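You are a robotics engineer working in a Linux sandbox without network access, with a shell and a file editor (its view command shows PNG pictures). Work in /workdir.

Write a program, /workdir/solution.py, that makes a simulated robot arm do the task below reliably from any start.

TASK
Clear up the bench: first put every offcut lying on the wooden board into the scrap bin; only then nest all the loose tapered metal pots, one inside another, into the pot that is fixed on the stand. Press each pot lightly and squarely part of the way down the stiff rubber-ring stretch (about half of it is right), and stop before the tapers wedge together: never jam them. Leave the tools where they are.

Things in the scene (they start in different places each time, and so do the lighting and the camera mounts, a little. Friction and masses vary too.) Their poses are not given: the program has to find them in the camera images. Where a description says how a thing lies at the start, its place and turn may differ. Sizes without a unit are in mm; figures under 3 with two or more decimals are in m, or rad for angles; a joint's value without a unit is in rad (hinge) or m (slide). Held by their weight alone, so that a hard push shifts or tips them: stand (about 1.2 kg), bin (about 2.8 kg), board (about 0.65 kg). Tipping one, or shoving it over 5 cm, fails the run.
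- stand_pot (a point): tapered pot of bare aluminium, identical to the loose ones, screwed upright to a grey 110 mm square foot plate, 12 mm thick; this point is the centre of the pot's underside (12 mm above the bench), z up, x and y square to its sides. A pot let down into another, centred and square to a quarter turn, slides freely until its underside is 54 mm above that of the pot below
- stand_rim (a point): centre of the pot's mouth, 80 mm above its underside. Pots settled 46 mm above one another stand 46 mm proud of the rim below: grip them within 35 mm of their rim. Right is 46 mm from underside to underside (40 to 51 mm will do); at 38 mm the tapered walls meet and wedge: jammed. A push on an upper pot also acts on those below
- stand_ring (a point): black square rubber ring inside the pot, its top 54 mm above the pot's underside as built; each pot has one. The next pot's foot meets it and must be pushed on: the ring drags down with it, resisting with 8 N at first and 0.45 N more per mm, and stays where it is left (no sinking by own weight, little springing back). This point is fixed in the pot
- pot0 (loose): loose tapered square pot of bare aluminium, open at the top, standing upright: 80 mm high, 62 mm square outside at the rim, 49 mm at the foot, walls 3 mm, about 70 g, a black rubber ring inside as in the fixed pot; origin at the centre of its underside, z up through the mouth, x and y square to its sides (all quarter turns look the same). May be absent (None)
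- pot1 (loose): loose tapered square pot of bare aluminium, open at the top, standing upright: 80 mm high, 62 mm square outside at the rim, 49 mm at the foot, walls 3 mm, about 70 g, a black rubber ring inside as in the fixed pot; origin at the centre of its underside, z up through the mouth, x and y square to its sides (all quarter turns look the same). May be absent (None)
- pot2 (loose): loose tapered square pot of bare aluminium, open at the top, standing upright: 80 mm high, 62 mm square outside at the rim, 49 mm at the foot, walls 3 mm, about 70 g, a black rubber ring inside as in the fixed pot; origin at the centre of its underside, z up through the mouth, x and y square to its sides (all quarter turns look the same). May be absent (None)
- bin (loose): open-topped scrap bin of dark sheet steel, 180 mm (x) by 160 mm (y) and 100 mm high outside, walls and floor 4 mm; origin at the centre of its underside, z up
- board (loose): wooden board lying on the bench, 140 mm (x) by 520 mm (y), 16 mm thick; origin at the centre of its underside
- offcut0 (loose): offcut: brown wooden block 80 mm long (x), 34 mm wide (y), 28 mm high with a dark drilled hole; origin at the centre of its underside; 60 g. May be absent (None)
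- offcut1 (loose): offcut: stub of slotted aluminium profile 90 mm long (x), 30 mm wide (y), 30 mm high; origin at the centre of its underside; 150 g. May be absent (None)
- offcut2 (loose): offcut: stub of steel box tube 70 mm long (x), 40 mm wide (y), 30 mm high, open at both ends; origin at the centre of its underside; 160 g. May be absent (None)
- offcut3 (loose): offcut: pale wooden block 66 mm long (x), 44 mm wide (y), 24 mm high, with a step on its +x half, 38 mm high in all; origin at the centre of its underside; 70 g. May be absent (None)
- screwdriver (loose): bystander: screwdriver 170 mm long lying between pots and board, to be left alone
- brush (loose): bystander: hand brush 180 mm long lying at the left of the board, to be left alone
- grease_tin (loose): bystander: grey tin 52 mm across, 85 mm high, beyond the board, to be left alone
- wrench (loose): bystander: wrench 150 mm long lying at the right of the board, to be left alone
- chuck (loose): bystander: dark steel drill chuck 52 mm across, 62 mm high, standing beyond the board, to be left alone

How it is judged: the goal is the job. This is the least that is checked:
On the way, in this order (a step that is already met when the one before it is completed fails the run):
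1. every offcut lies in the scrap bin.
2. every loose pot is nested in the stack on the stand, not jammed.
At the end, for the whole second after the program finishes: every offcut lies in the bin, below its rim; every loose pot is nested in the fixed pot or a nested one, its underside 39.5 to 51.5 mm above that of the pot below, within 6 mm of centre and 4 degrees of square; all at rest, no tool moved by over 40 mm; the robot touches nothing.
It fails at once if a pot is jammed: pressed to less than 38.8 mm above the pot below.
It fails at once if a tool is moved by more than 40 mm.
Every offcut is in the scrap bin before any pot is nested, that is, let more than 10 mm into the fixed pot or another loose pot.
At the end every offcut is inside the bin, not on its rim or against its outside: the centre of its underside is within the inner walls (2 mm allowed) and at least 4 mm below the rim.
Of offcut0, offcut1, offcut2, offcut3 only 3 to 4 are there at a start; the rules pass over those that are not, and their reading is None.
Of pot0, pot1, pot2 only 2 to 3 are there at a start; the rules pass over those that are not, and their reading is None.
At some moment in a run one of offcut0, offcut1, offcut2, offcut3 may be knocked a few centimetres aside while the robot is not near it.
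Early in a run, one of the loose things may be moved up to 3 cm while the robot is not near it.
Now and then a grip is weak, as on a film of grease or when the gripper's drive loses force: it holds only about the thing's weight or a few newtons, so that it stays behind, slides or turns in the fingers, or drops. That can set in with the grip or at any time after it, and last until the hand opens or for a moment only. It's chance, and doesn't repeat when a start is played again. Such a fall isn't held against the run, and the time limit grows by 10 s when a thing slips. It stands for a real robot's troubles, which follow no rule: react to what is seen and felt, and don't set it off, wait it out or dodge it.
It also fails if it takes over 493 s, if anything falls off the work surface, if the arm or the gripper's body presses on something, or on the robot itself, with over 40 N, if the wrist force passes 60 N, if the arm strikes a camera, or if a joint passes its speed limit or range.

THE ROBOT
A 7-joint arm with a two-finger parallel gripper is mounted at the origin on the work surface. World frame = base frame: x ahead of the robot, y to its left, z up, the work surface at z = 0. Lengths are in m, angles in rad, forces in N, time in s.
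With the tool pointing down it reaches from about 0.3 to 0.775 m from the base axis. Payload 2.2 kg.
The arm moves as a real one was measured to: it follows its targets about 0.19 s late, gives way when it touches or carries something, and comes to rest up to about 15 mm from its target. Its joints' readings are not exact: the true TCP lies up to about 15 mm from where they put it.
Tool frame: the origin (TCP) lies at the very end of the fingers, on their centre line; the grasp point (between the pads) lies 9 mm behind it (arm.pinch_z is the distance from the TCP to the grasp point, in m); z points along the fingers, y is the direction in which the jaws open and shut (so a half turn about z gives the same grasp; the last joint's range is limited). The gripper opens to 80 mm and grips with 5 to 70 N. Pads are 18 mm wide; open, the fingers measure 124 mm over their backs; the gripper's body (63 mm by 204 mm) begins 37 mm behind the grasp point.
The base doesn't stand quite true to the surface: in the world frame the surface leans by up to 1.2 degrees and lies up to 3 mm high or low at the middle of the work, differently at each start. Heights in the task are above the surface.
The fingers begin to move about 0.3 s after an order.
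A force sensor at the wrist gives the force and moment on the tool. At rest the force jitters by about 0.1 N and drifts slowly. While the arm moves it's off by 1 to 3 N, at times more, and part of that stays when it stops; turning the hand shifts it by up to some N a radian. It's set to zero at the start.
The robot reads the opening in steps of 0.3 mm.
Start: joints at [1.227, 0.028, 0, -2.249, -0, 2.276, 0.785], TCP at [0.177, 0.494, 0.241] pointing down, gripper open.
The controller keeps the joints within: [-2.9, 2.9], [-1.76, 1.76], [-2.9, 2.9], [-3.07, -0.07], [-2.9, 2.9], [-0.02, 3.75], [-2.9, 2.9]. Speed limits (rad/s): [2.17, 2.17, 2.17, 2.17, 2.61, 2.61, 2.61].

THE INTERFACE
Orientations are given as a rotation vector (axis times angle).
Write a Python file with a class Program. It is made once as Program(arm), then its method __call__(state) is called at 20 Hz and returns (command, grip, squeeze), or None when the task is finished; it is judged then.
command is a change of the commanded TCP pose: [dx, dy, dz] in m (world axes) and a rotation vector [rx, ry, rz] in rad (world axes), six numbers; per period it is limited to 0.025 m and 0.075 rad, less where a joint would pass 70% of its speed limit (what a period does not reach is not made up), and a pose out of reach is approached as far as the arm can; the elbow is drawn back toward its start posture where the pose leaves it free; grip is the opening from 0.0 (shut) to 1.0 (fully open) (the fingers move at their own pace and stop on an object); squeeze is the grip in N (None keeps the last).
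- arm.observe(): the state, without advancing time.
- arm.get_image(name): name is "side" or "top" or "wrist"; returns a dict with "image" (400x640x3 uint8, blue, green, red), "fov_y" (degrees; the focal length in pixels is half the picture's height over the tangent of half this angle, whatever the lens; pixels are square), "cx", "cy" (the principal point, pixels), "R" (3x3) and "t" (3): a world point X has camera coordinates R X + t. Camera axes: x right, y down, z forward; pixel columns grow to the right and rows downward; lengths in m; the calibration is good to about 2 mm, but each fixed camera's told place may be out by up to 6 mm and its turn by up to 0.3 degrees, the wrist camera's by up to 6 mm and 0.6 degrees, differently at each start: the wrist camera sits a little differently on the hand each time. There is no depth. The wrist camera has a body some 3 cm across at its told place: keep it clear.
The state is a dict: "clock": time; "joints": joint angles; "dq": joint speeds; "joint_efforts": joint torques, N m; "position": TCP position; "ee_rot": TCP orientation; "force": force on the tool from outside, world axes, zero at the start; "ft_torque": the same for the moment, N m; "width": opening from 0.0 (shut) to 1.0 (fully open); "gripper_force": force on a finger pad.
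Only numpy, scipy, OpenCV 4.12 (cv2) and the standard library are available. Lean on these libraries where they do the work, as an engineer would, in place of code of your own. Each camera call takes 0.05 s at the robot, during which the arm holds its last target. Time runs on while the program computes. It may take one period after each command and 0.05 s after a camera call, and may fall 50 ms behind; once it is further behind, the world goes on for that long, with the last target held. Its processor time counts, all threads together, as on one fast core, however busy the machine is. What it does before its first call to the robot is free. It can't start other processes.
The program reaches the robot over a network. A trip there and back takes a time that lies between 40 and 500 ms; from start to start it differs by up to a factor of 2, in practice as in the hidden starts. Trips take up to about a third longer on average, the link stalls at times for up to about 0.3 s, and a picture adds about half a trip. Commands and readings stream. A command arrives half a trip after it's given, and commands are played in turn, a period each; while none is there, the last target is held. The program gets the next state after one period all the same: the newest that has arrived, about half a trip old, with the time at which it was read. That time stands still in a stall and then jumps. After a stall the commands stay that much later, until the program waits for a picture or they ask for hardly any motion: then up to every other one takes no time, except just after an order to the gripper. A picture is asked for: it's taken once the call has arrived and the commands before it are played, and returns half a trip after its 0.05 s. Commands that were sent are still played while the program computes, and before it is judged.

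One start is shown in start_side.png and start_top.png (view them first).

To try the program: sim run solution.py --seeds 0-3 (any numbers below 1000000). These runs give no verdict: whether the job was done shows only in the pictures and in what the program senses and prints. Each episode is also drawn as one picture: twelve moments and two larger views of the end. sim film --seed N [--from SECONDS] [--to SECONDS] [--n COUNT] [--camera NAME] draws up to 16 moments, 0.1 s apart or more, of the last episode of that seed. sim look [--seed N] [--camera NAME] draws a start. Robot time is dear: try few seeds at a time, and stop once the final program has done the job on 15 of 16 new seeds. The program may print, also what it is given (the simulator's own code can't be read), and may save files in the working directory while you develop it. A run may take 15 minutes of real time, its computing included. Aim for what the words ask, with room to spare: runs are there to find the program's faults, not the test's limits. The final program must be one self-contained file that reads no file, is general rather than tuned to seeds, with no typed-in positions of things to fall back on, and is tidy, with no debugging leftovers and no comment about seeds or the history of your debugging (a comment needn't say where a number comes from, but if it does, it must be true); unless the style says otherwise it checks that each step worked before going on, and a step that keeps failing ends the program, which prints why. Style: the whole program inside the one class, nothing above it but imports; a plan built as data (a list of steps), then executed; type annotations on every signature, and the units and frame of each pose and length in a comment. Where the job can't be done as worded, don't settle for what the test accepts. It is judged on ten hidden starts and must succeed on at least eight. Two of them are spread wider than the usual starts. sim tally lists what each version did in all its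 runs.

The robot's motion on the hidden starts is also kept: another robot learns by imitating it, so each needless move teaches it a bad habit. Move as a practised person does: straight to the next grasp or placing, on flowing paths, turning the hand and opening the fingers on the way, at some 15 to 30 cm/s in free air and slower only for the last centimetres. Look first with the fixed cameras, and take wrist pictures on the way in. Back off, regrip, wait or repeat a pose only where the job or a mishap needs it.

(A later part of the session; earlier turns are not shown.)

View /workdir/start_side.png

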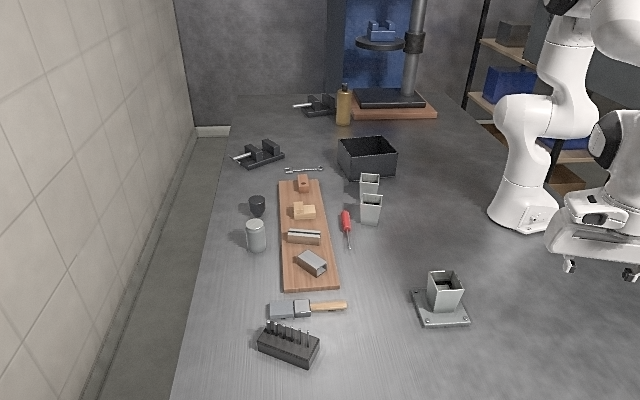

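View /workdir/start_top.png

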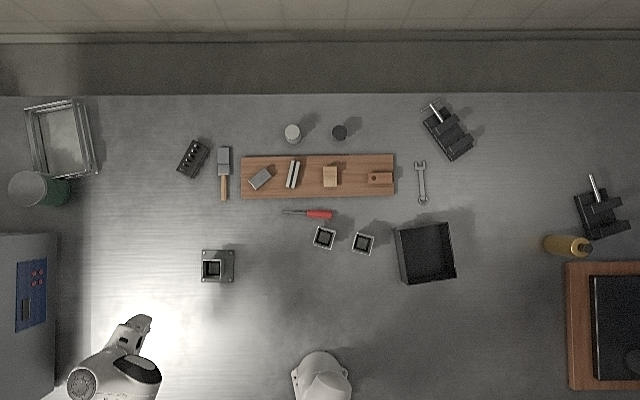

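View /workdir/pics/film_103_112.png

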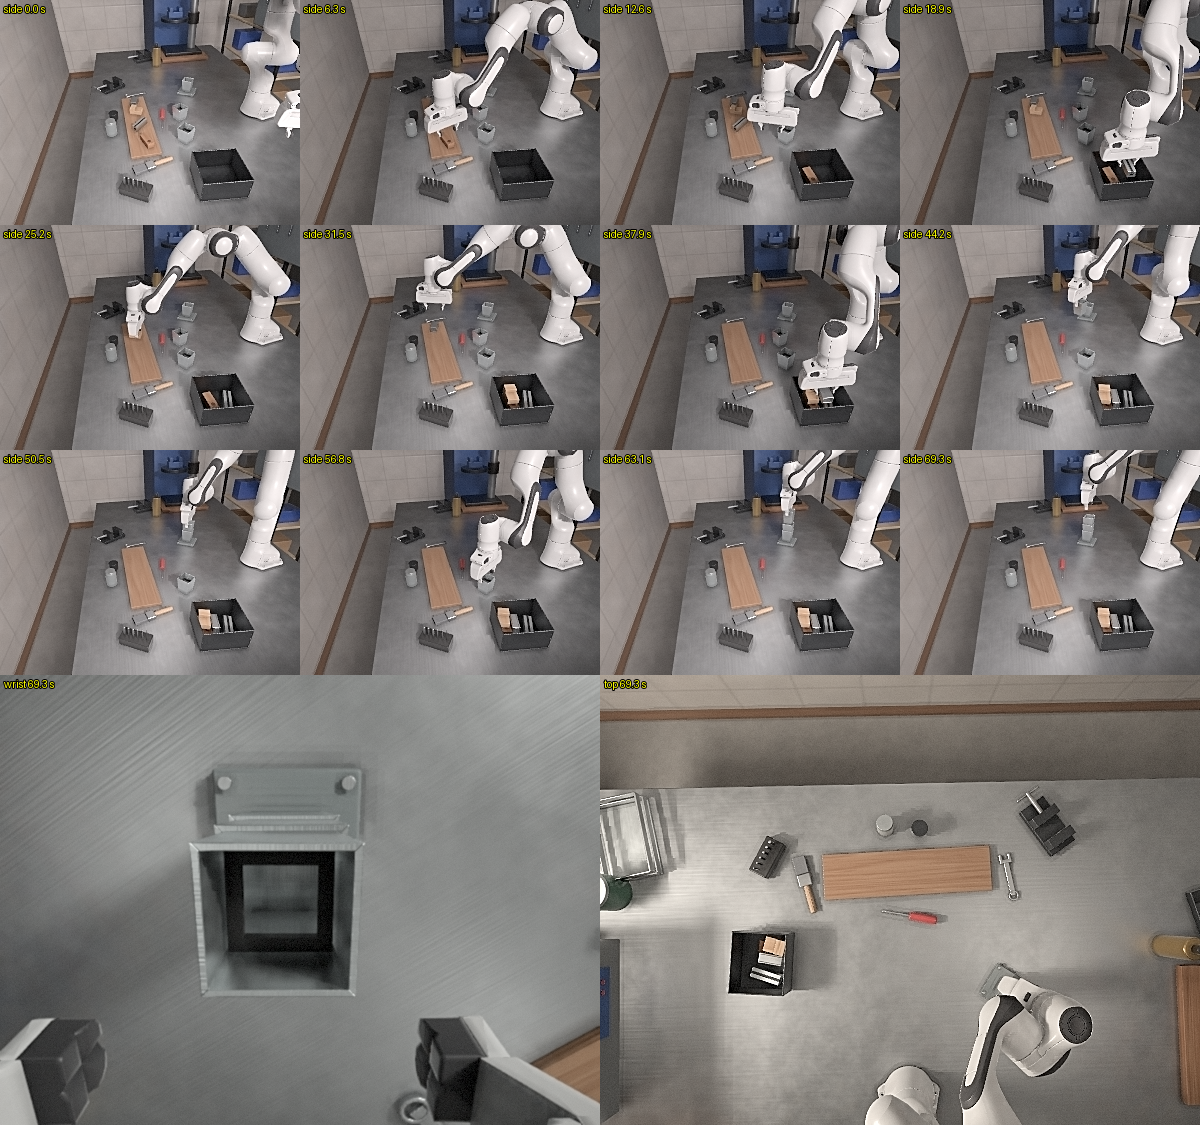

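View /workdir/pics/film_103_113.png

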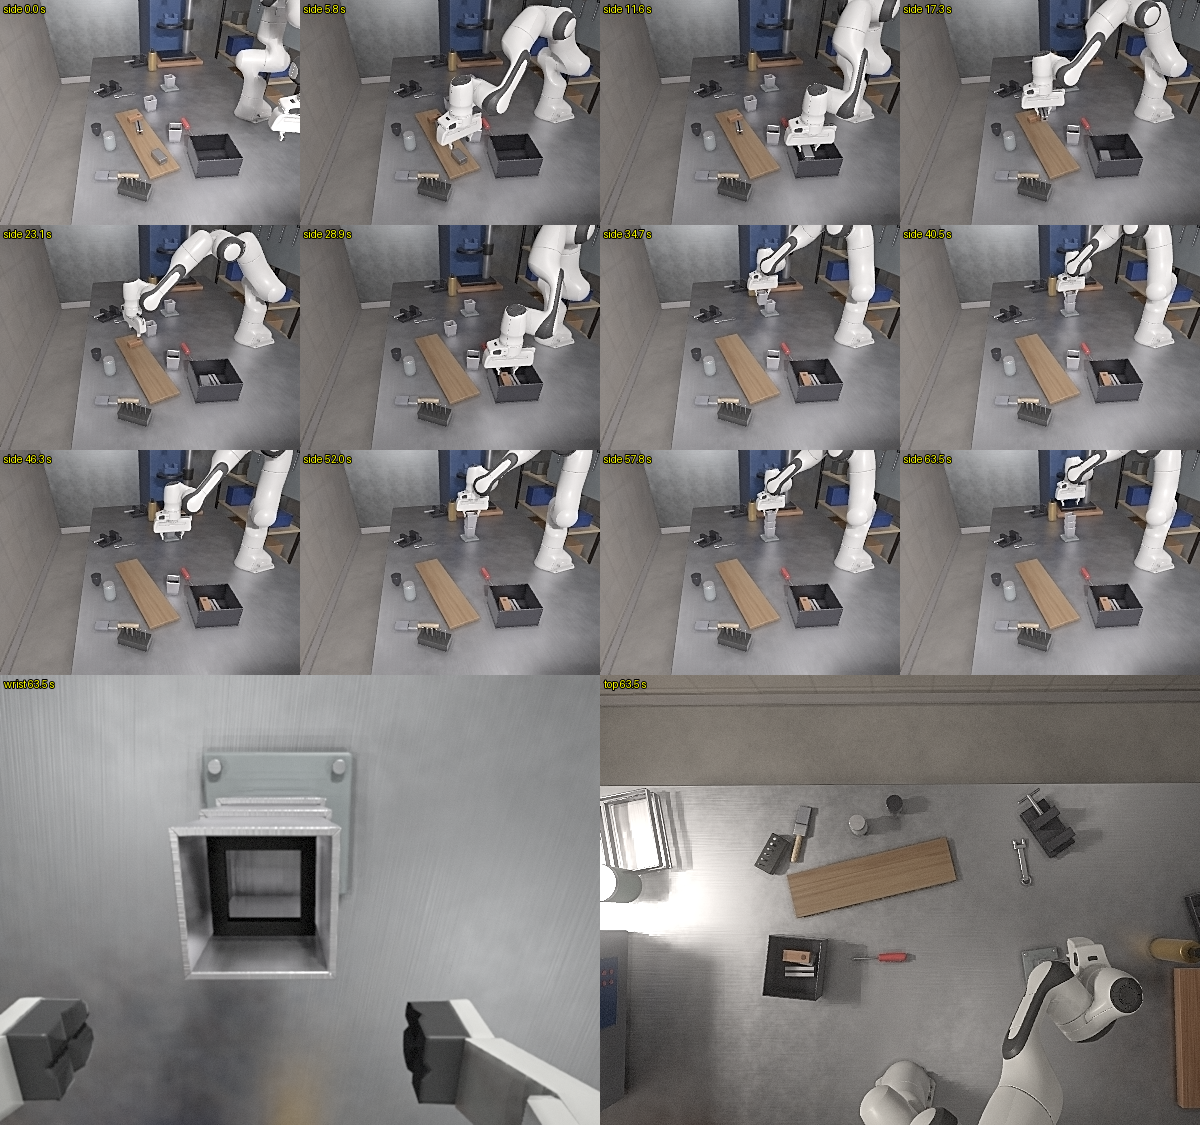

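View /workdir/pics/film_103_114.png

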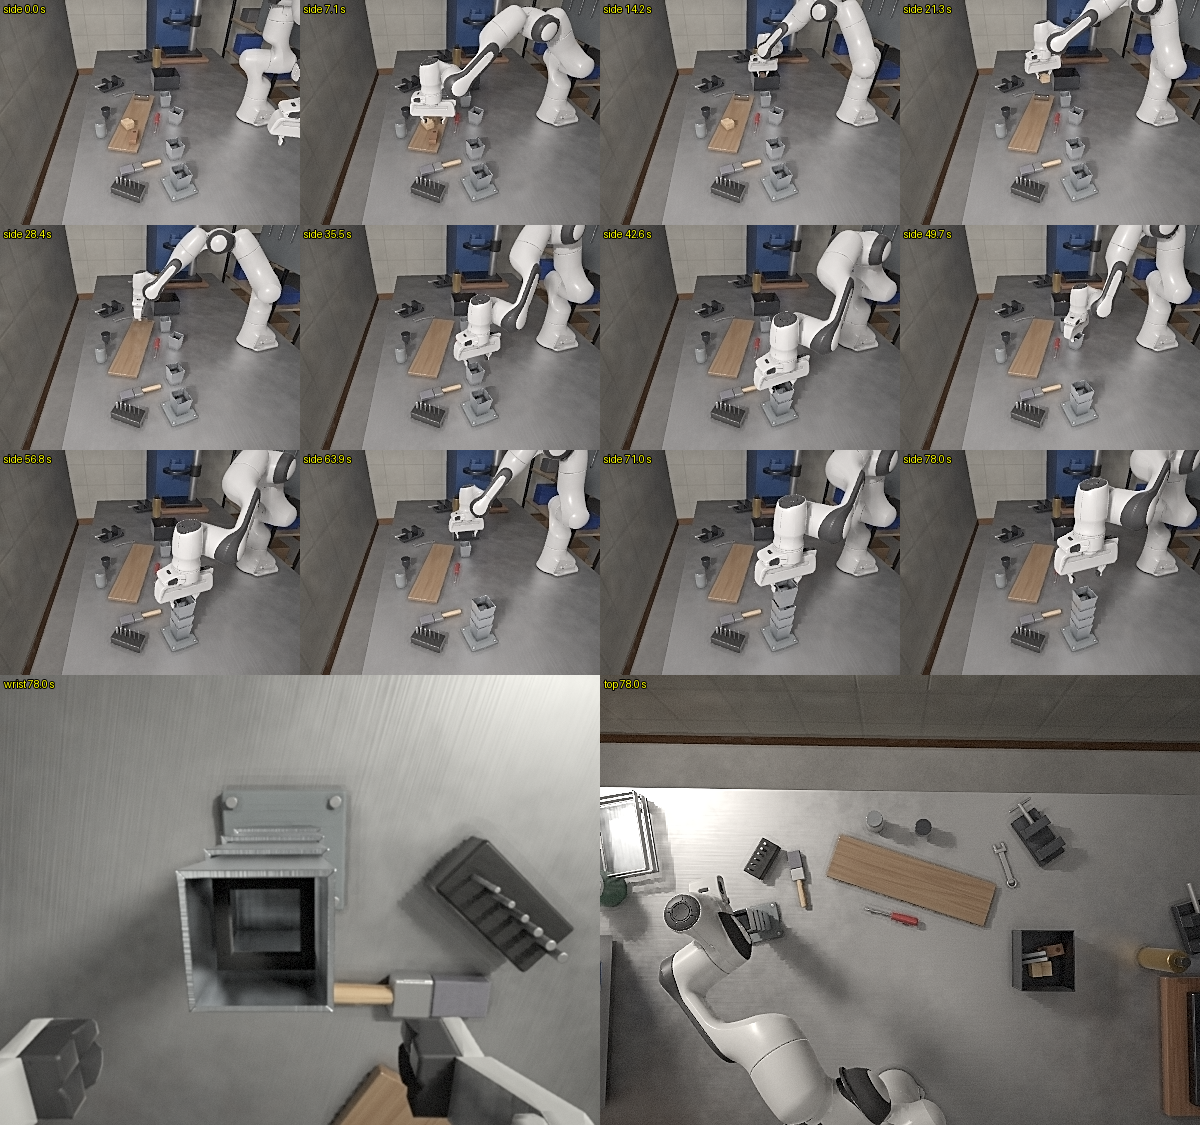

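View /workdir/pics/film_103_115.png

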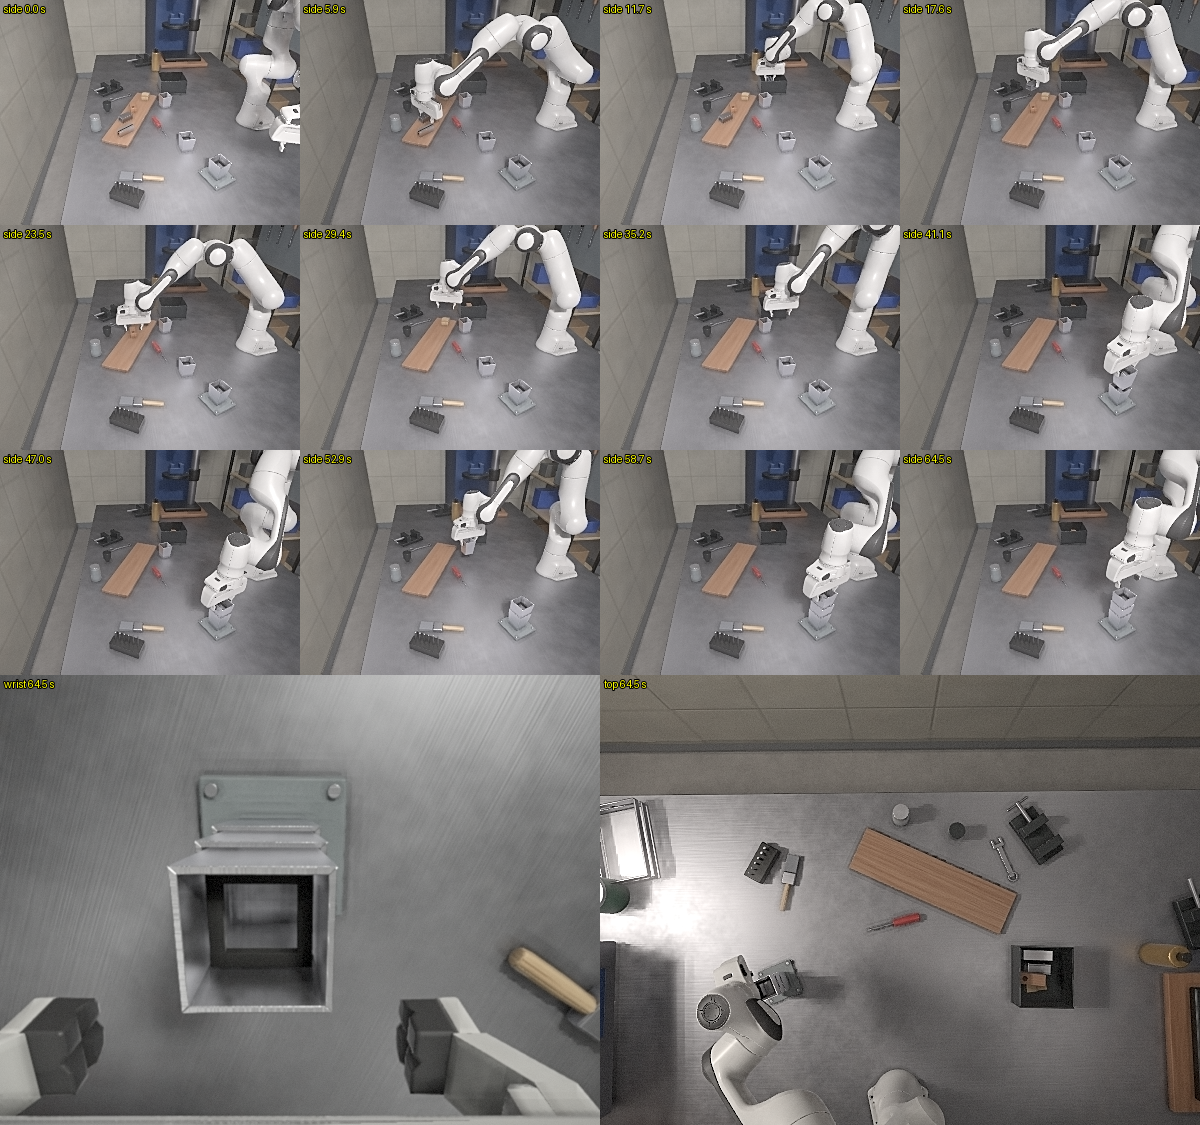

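```bash
cd /workdir; sim run solution.py --seeds 116-119
```

```text
seed 116: ran (62.54 s, 1.52 s of it while the program computed)
  peaks (forces smoothed over 0.04 s; joint_speed as a share of its limit): {'wrist_N': 11.78, 'joint_speed': 0.38}
  printed:
    Found 2 loose pots and the profile, tube, stepped block.
      2.3 s  done: survey the bench
     12.3 s  done: bin the profile
     21.1 s  done: bin the tube
     30.4 s  done: bin the stepped block
     31.1 s  done: check that the board is clear
    With pot 2 the stack has grown by 46.8 mm.
     45.5 s  done: nest pot 2
    With pot 1 the stack has grown by 46.6 mm.
     60.0 s  done: nest pot 1
     60.8 s  done: withdraw
seed 117: ran (85.03 s, 1.94 s of it while the program computed)
  peaks (forces smoothed over 0.04 s; joint_speed as a share of its limit): {'wrist_N': 13.29, 'joint_speed': 0.46}
  printed:
    Found 3 loose pots and the drilled block, tube, profile, stepped block.
      1.8 s  done: survey the bench
     11.0 s  done: bin the stepped block
     19.1 s  done: bin the profile
     27.7 s  done: bin the drilled block
     36.9 s  done: bin the tube
     37.4 s  done: check that the board is clear
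    With pot 3 the stack has grown by 46.3 mm.
     53.1 s  done: nest pot 3
    With pot 2 the stack has grown by 45.6 mm.
     66.5 s  done: nest pot 2
    With pot 1 the stack has grown by 44.7 mm.
     82.5 s  done: nest pot 1
     83.4 s  done: withdraw
seed 118: ran (57.23 s, 1.41 s of it while the program computed)
  peaks (forces smoothed over 0.04 s; joint_speed as a share of its limit): {'wrist_N': 12.7, 'joint_speed': 0.45}
  printed:
    Found 2 loose pots and the profile, tube, stepped block.
      2.0 s  done: survey the bench
     11.9 s  done: bin the profile
     20.0 s  done: bin the tube
     26.5 s  done: bin the stepped block
     27.1 s  done: check that the board is clear
    With pot 1 the stack has grown by 46.7 mm.
     41.3 s  done: nest pot 1
    With pot 2 the stack has grown by 46.2 mm.
     54.7 s  done: nest pot 2
     55.5 s  done: withdraw
seed 119: ran (57.68 s, 1.49 s of it while the program computed)
  peaks (forces smoothed over 0.04 s; joint_speed as a share of its limit): {'wrist_N': 13.88, 'joint_speed': 0.51}
  printed:
    Found 2 loose pots and the drilled block, profile, tube.
      2.0 s  done: survey the bench
     10.7 s  done: bin the tube
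     18.9 s  done: bin the profile
     28.1 s  done: bin the drilled block
     28.7 s  done: check that the board is clear
    With pot 1 the stack has grown by 45.7 mm.
     41.6 s  done: nest pot 1
    With pot 2 the stack has grown by 45.9 mm.
     55.1 s  done: nest pot 2
     55.9 s  done: withdraw
seed 116 drawn, picture: /workdir/pics/film_107_116.png
seed 117 drawn, picture: /workdir/pics/film_107_117.png
seed 118 drawn, picture: /workdir/pics/film_107_118.png
seed 119 drawn, picture: /workdir/pics/film_107_119.png
4 run
```

View /workdir/pics/film_107_116.png

View /workdir/pics/film_107_117.png

View /workdir/pics/film_107_118.png

View /workdir/pics/film_107_119.png

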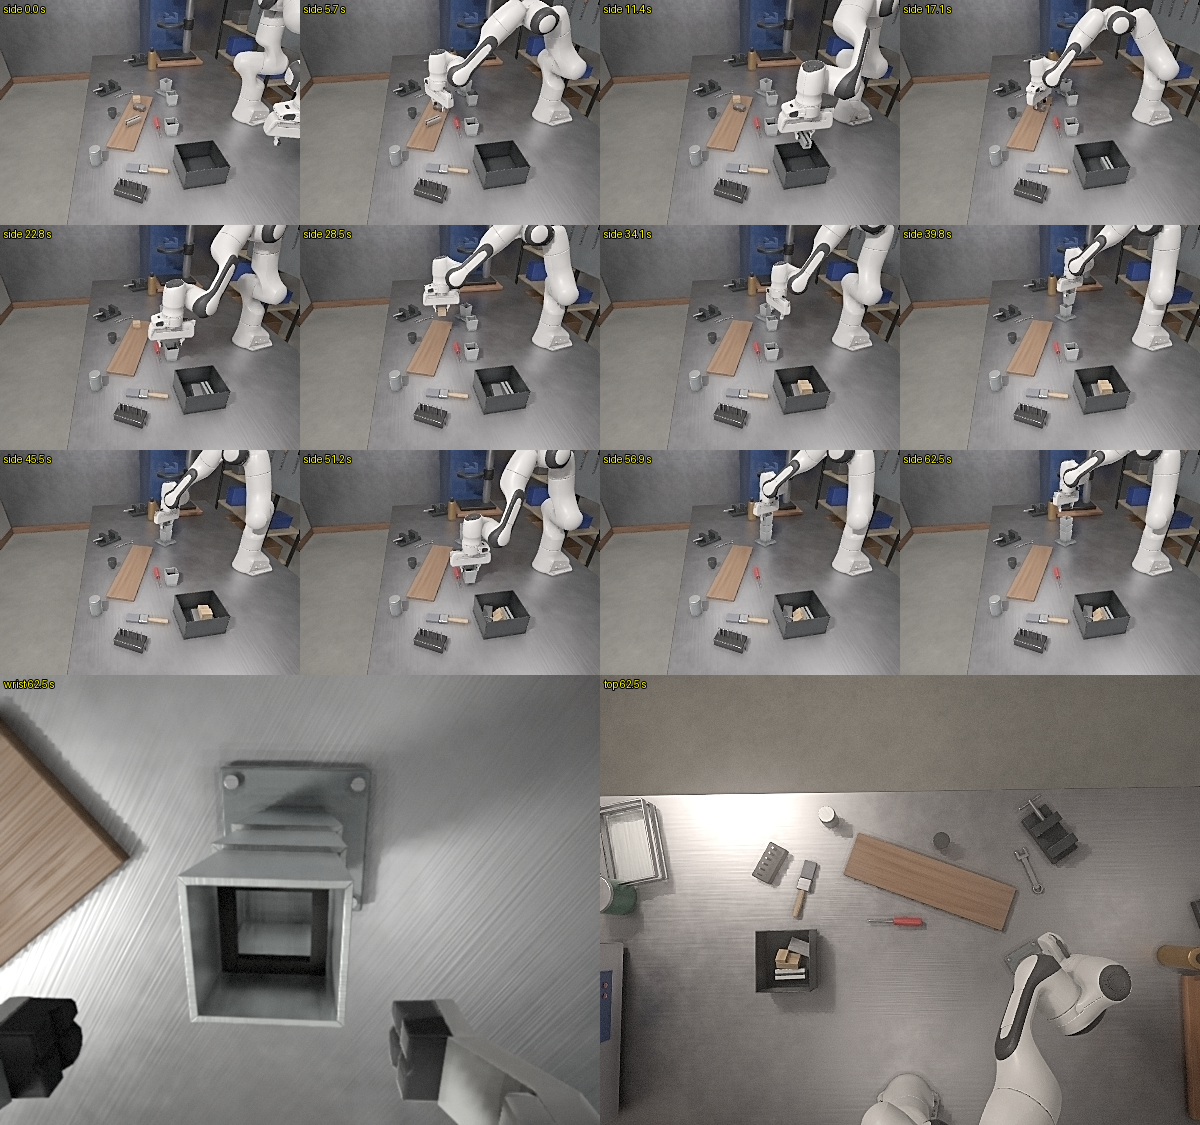

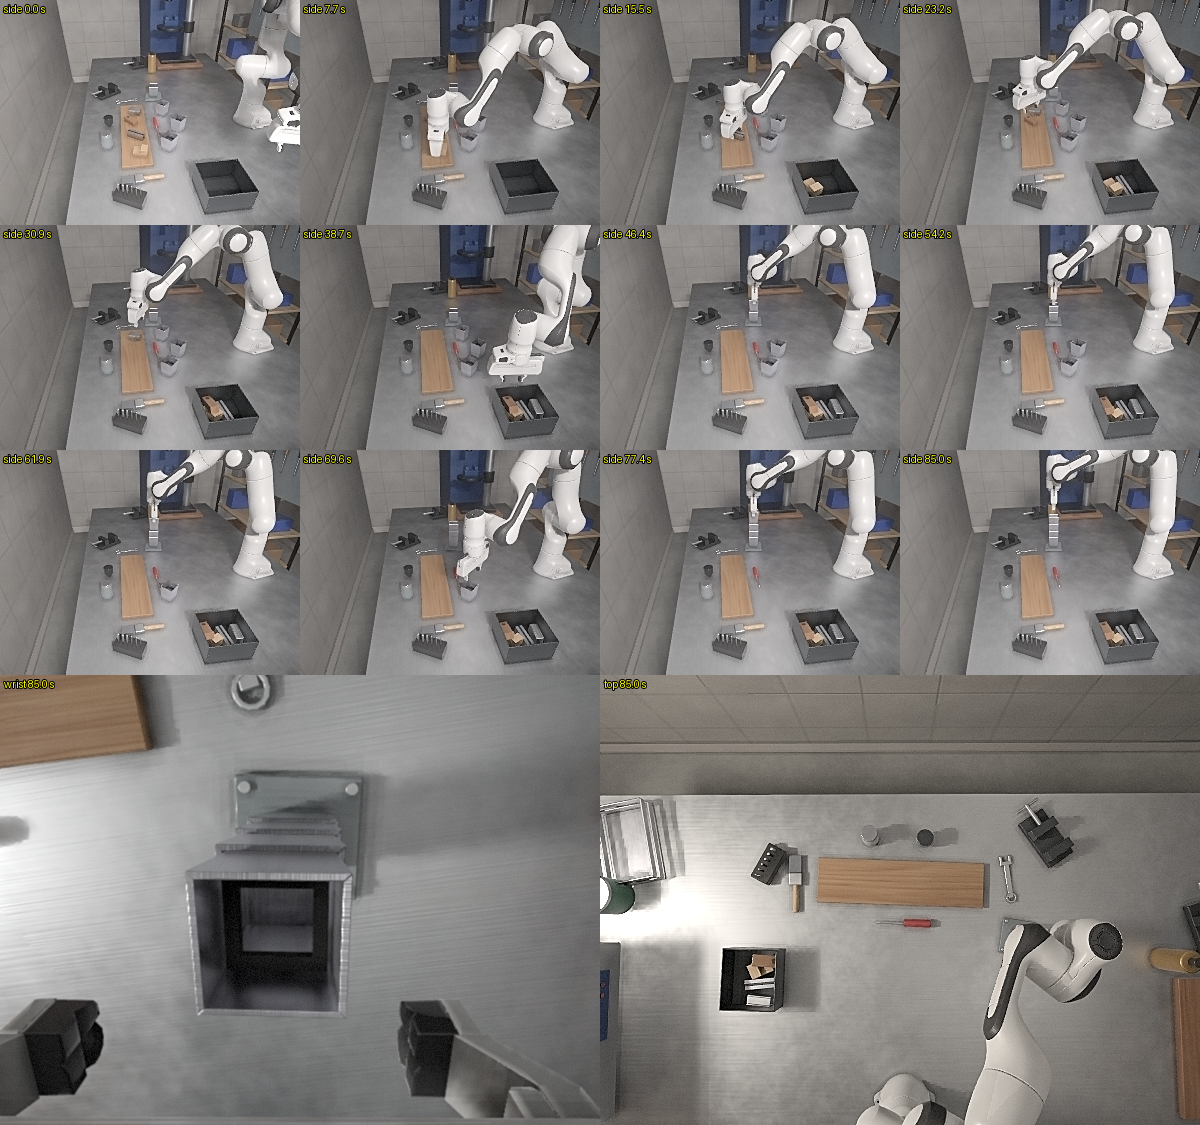

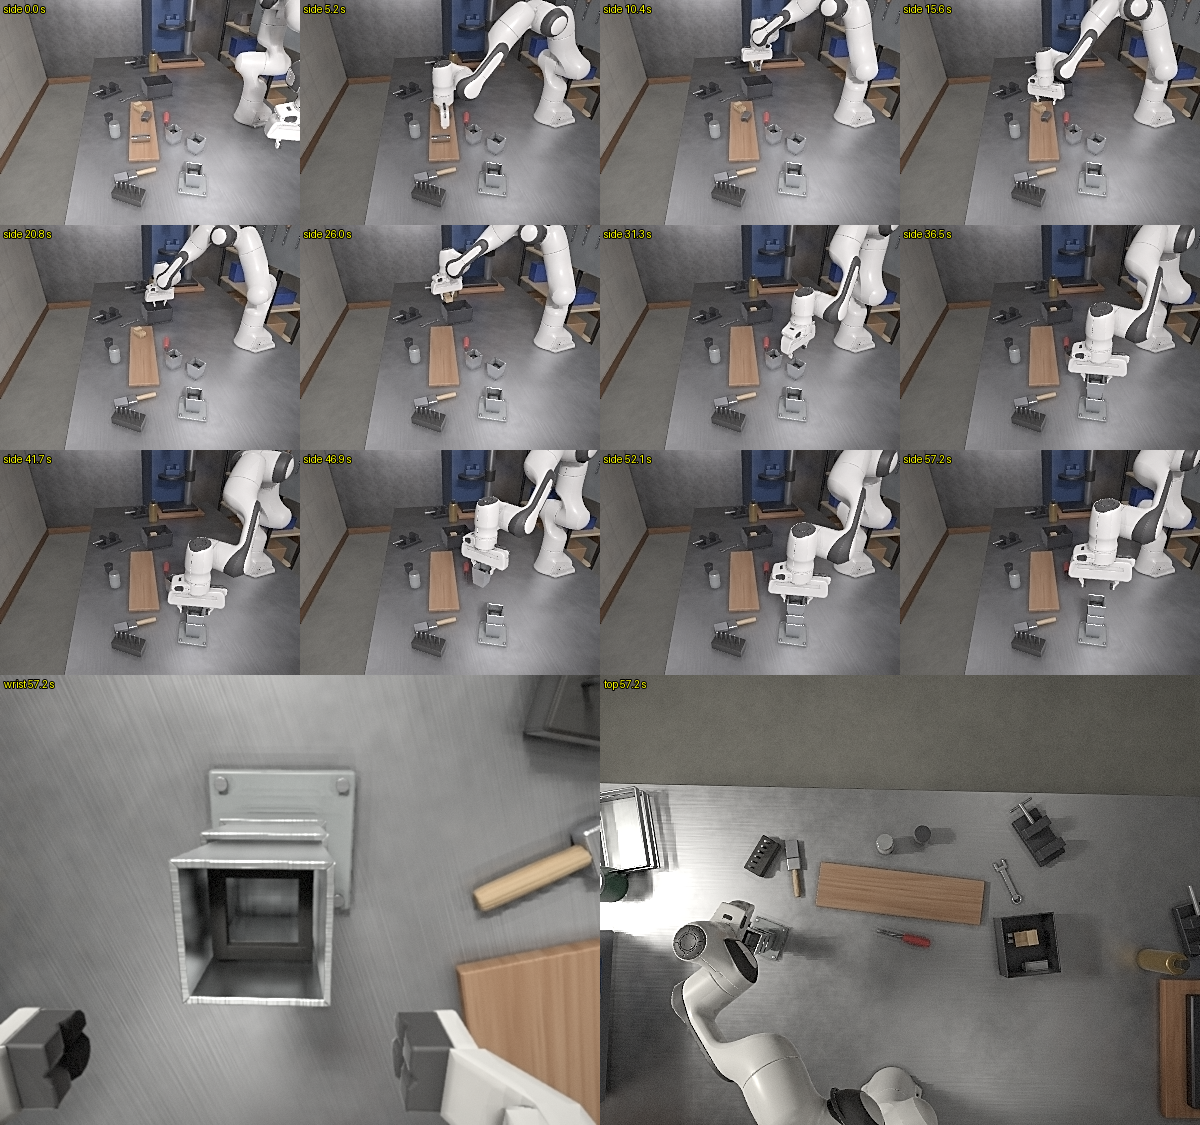

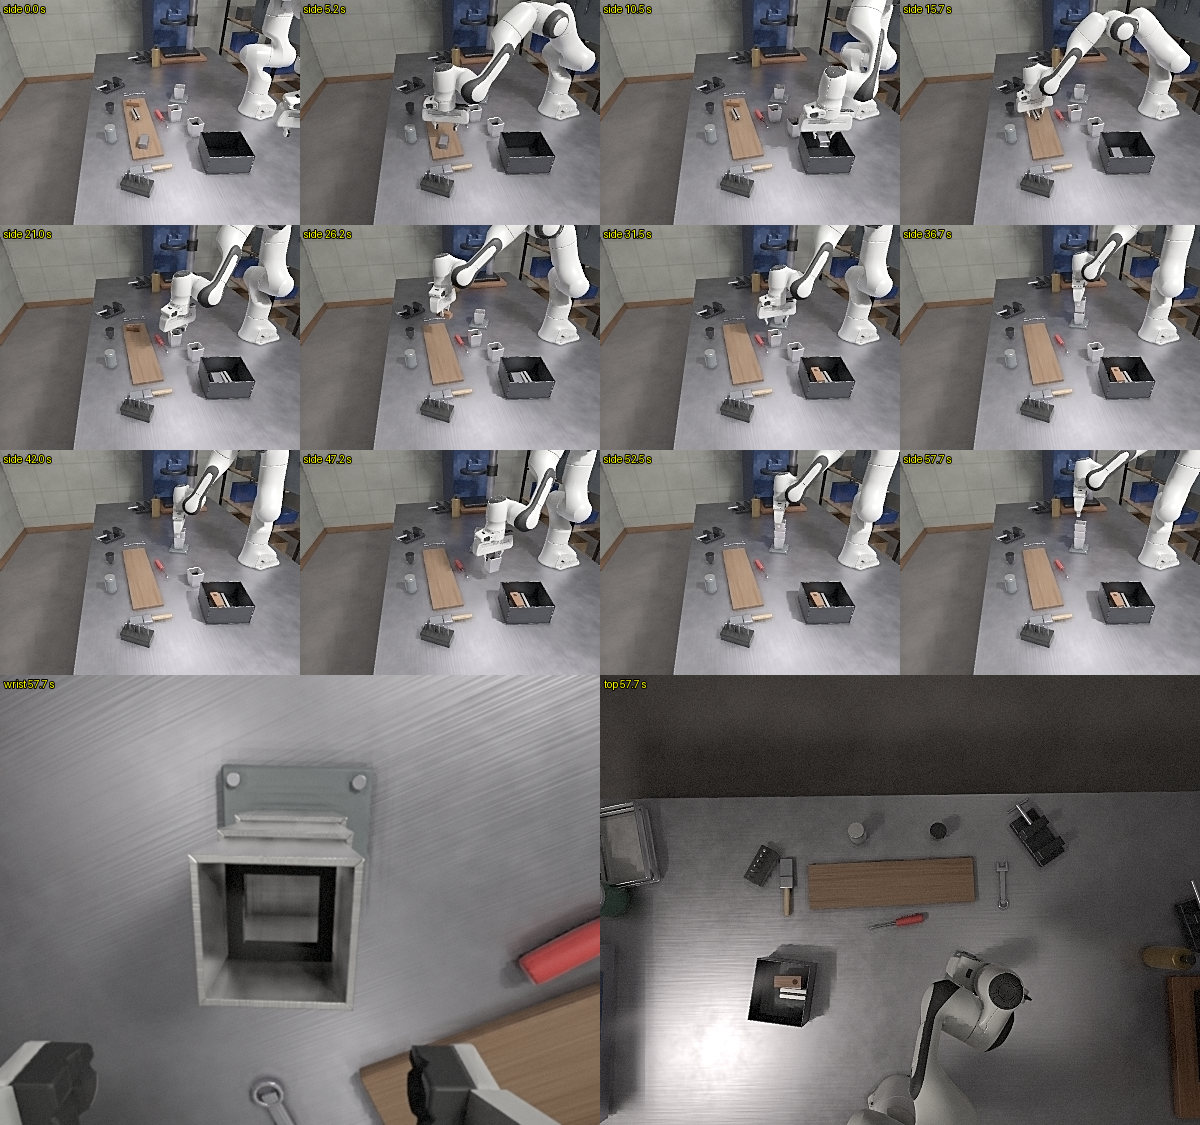

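```bash
cd /workdir; sim run solution.py --seeds 120-123
```

```text
seed 120: ran (83.72 s, 1.52 s of it while the program computed)
  peaks (forces smoothed over 0.04 s; joint_speed as a share of its limit): {'wrist_N': 13.12, 'joint_speed': 0.46}
  printed:
    Found 3 loose pots and the profile, tube, stepped block.
      2.4 s  done: survey the bench
     12.1 s  done: bin the profile
     21.3 s  done: bin the tube
     30.7 s  done: bin the stepped block
     31.5 s  done: check that the board is clear
    With pot 2 the stack has grown by 46.5 mm.
     47.2 s  done: nest pot 2
    With pot 1 the stack has grown by 45.7 mm.
     64.3 s  done: nest pot 1
    With pot 3 the stack has grown by 45.5 mm.
     81.1 s  done: nest pot 3
     81.9 s  done: withdraw
seed 121: ran (88.59 s, 2.02 s of it while the program computed)
  peaks (forces smoothed over 0.04 s; joint_speed as a share of its limit): {'wrist_N': 18.66, 'joint_speed': 0.38}
  printed:
    Found 3 loose pots and the profile, tube, stepped block, drilled block.
      2.2 s  done: survey the bench
     11.3 s  done: bin the tube
     17.5 s  bin the stepped block: it is not in the fingers
     25.2 s  done: bin the stepped block
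     34.5 s  done: bin the drilled block
     44.1 s  done: bin the profile
     44.7 s  done: check that the board is clear
    With pot 2 the stack has grown by 46.8 mm.
     59.0 s  done: nest pot 2
    With pot 1 the stack has grown by 46.3 mm.
     71.9 s  done: nest pot 1
    With pot 3 the stack has grown by 45.9 mm.
     86.0 s  done: nest pot 3
     86.9 s  done: withdraw
seed 122: ran (60.03 s, 1.33 s of it while the program computed)
  peaks (forces smoothed over 0.04 s; joint_speed as a share of its limit): {'wrist_N': 11.27, 'joint_speed': 0.44}
  printed:
    Found 2 loose pots and the profile, tube, stepped block.
      2.0 s  done: survey the bench
     10.8 s  done: bin the tube
     19.5 s  done: bin the stepped block
     28.1 s  done: bin the profile
     28.7 s  done: check that the board is clear
    With pot 2 the stack has grown by 46.7 mm.
     43.6 s  done: nest pot 2
    With pot 1 the stack has grown by 46.2 mm.
     57.6 s  done: nest pot 1
     58.4 s  done: withdraw
seed 123: ran (87.63 s, 1.88 s of it while the program computed)
  peaks (forces smoothed over 0.04 s; joint_speed as a share of its limit): {'wrist_N': 12.62, 'joint_speed': 0.35}
  printed:
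    Found 3 loose pots and the drilled block, profile, tube, stepped block.
      2.2 s  done: survey the bench
     12.9 s  done: bin the drilled block
     21.3 s  done: bin the tube
     28.9 s  done: bin the profile
     35.6 s  done: bin the stepped block
     36.3 s  done: check that the board is clear
    With pot 2 the stack has grown by 46.5 mm.
     51.5 s  done: nest pot 2
    With pot 3 the stack has grown by 44.0 mm.
     68.1 s  done: nest pot 3
    With pot 1 the stack has grown by 46.2 mm.
     85.1 s  done: nest pot 1
     85.9 s  done: withdraw
seed 120 drawn, picture: /workdir/pics/film_111_120.png
seed 121 drawn, picture: /workdir/pics/film_111_121.png
seed 122 drawn, picture: /workdir/pics/film_111_122.png
seed 123 drawn, picture: /workdir/pics/film_111_123.png
4 run
```

View /workdir/pics/film_111_120.png

View /workdir/pics/film_111_121.png

View /workdir/pics/film_111_122.png

View /workdir/pics/film_111_123.png

```bash
cd /workdir; sim film --seed 121 --from 14 --to 23 --n 16 --camera wrist
```

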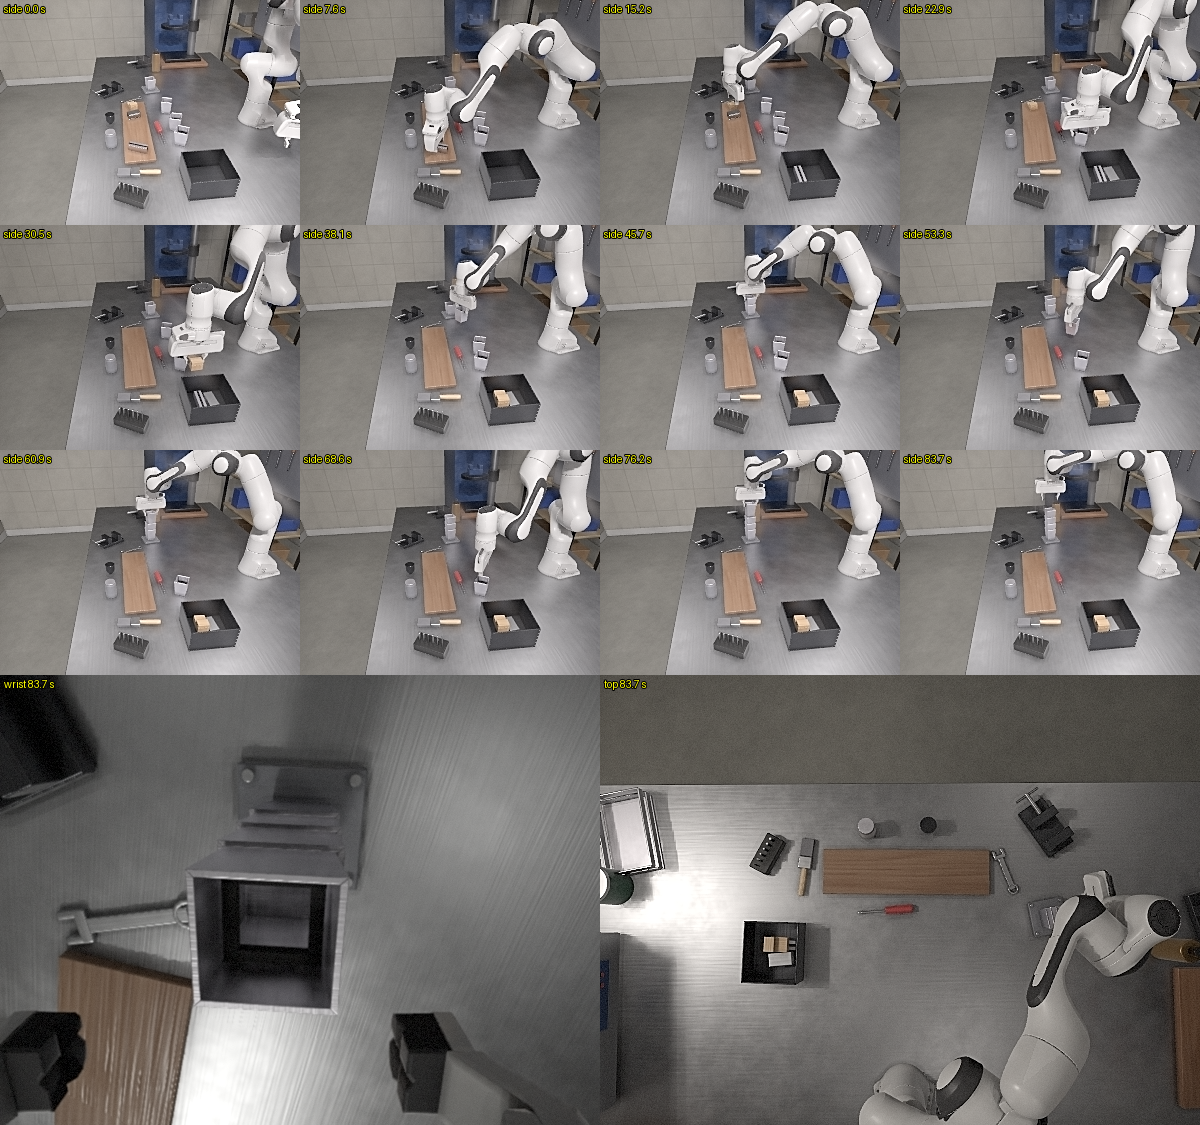

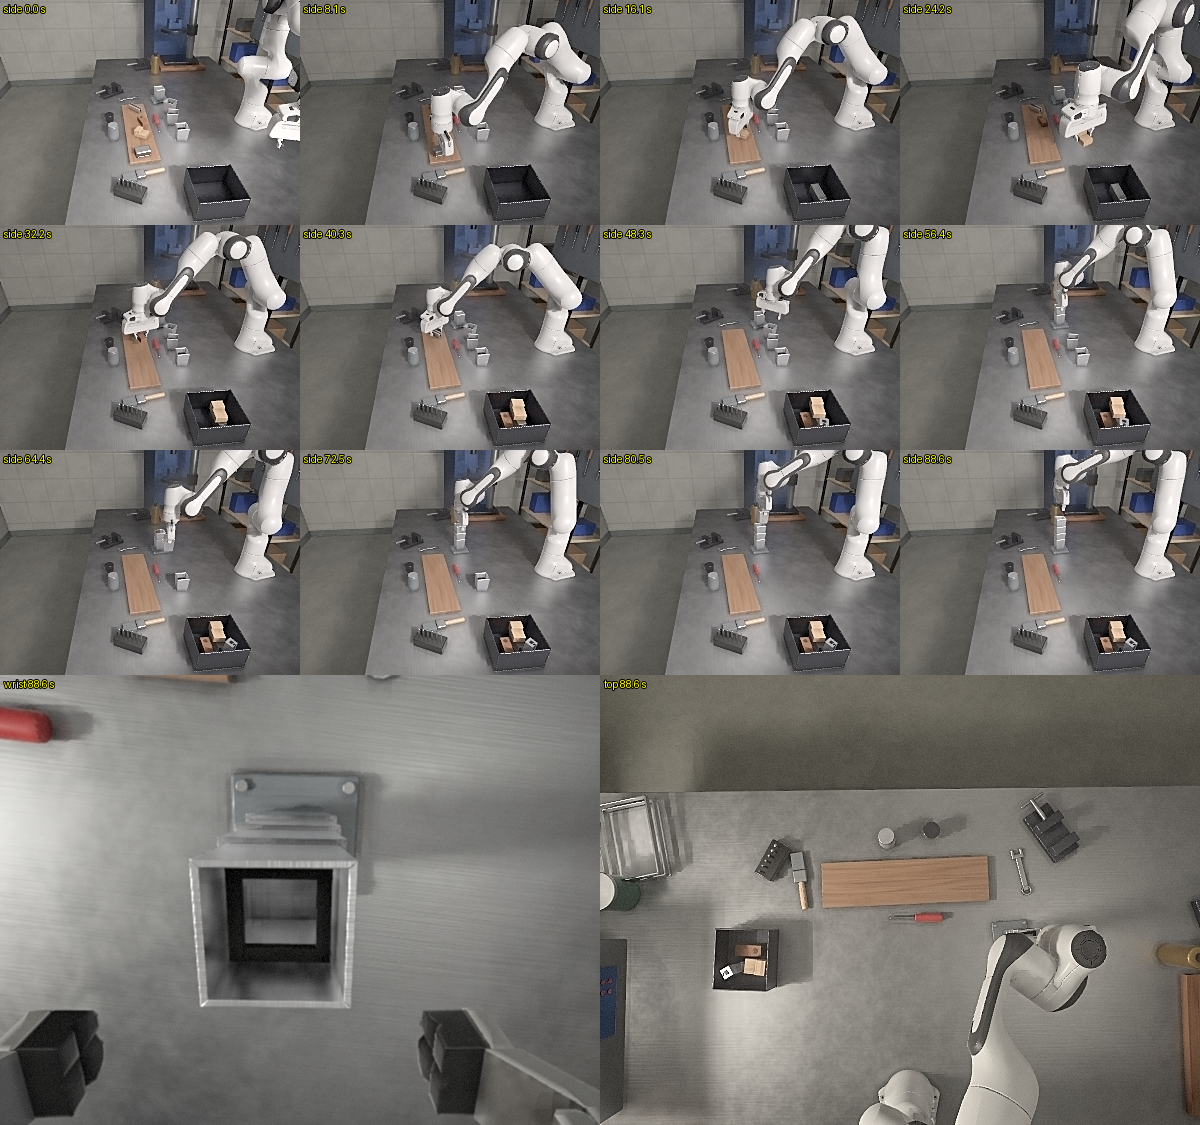

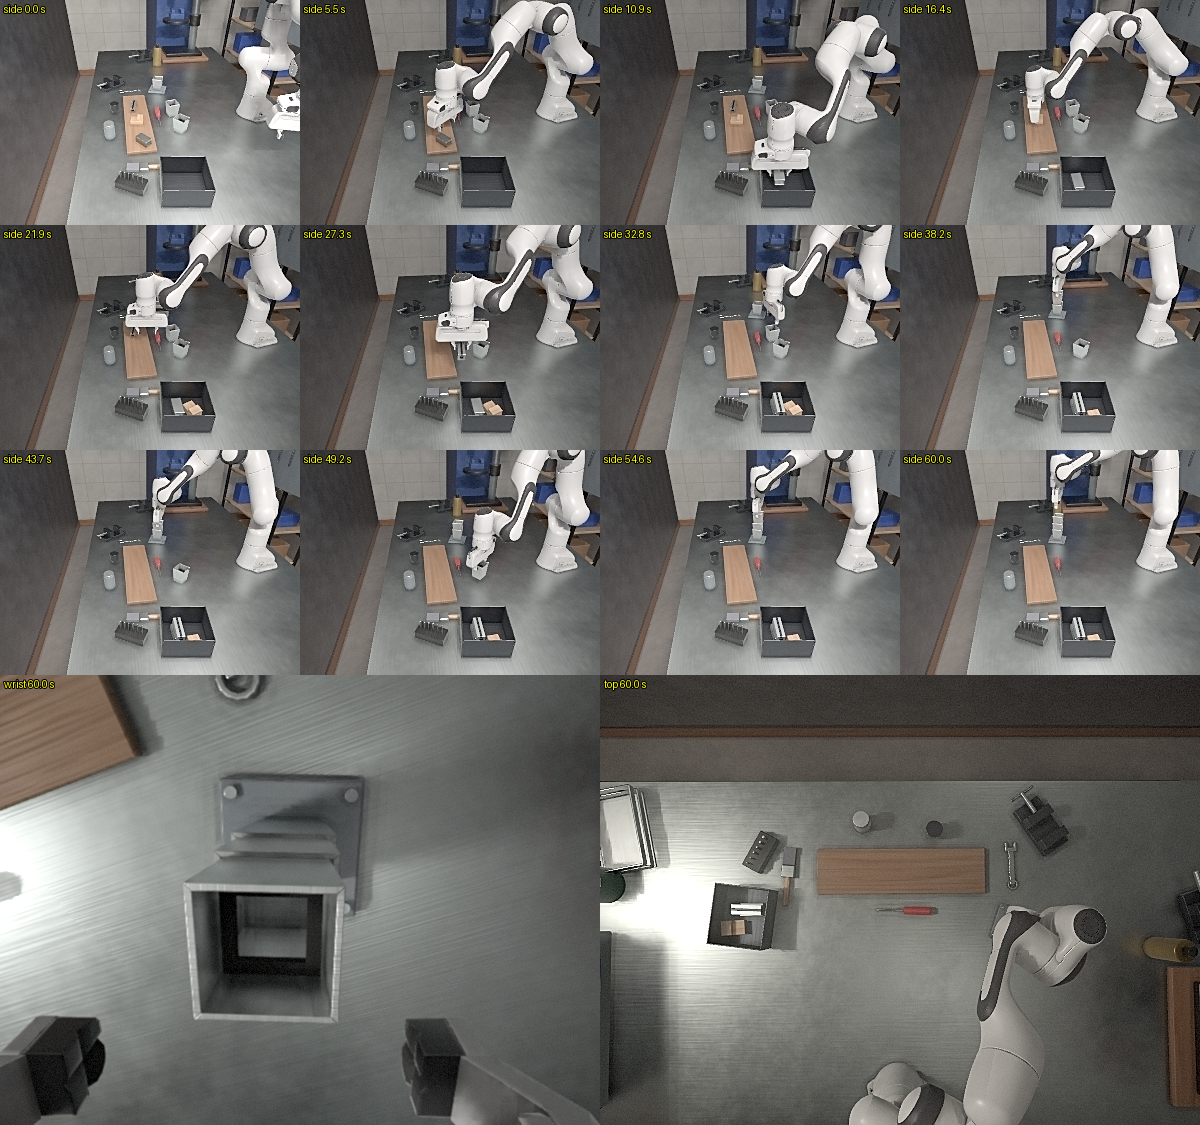

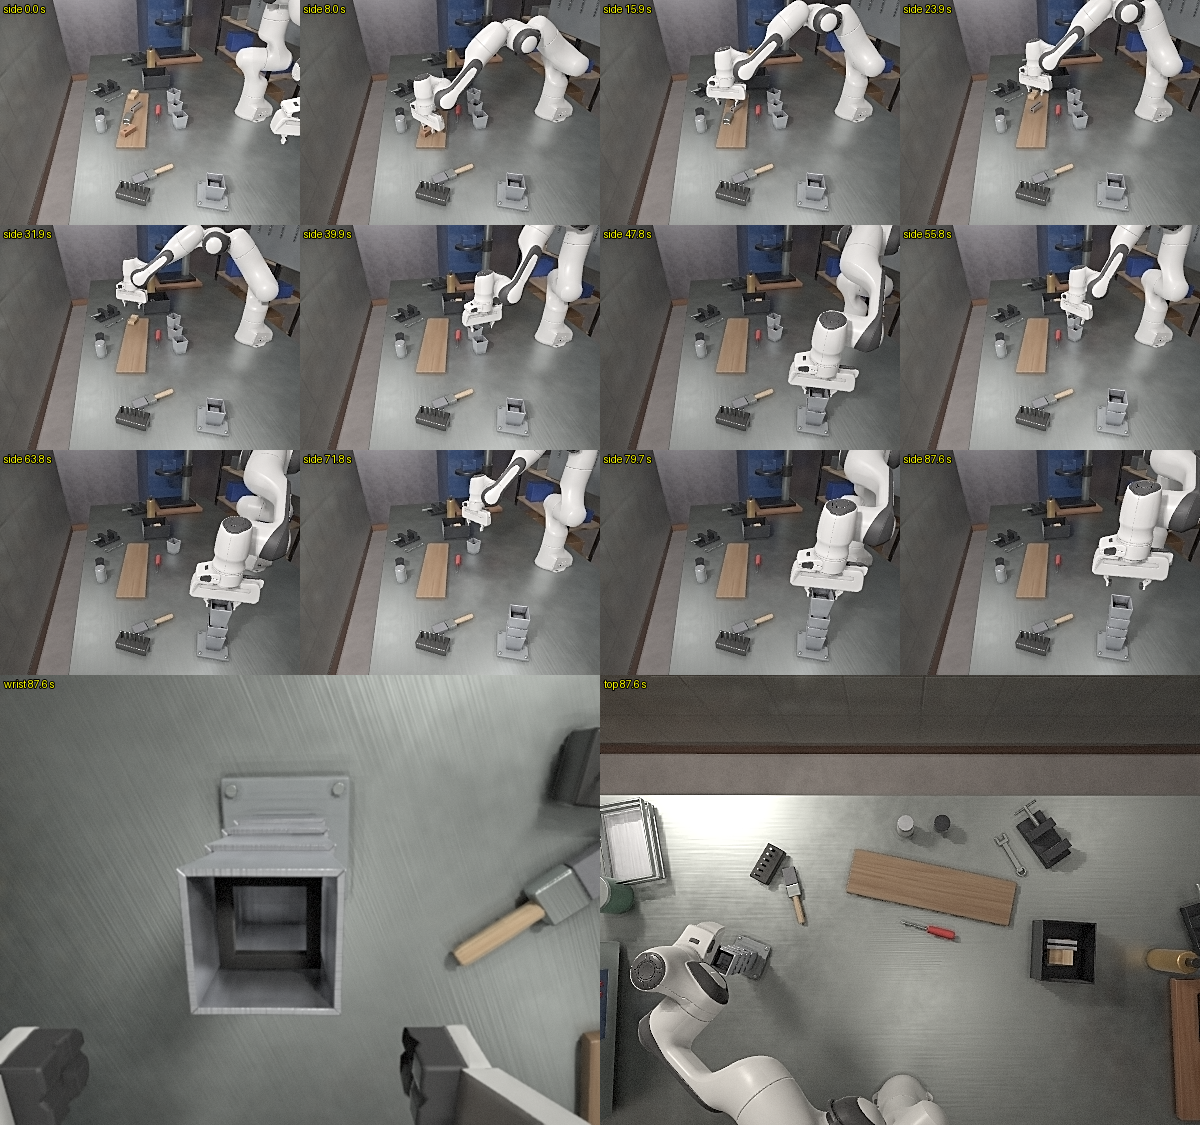

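```text
picture: /workdir/pics/part_7_121.png
```

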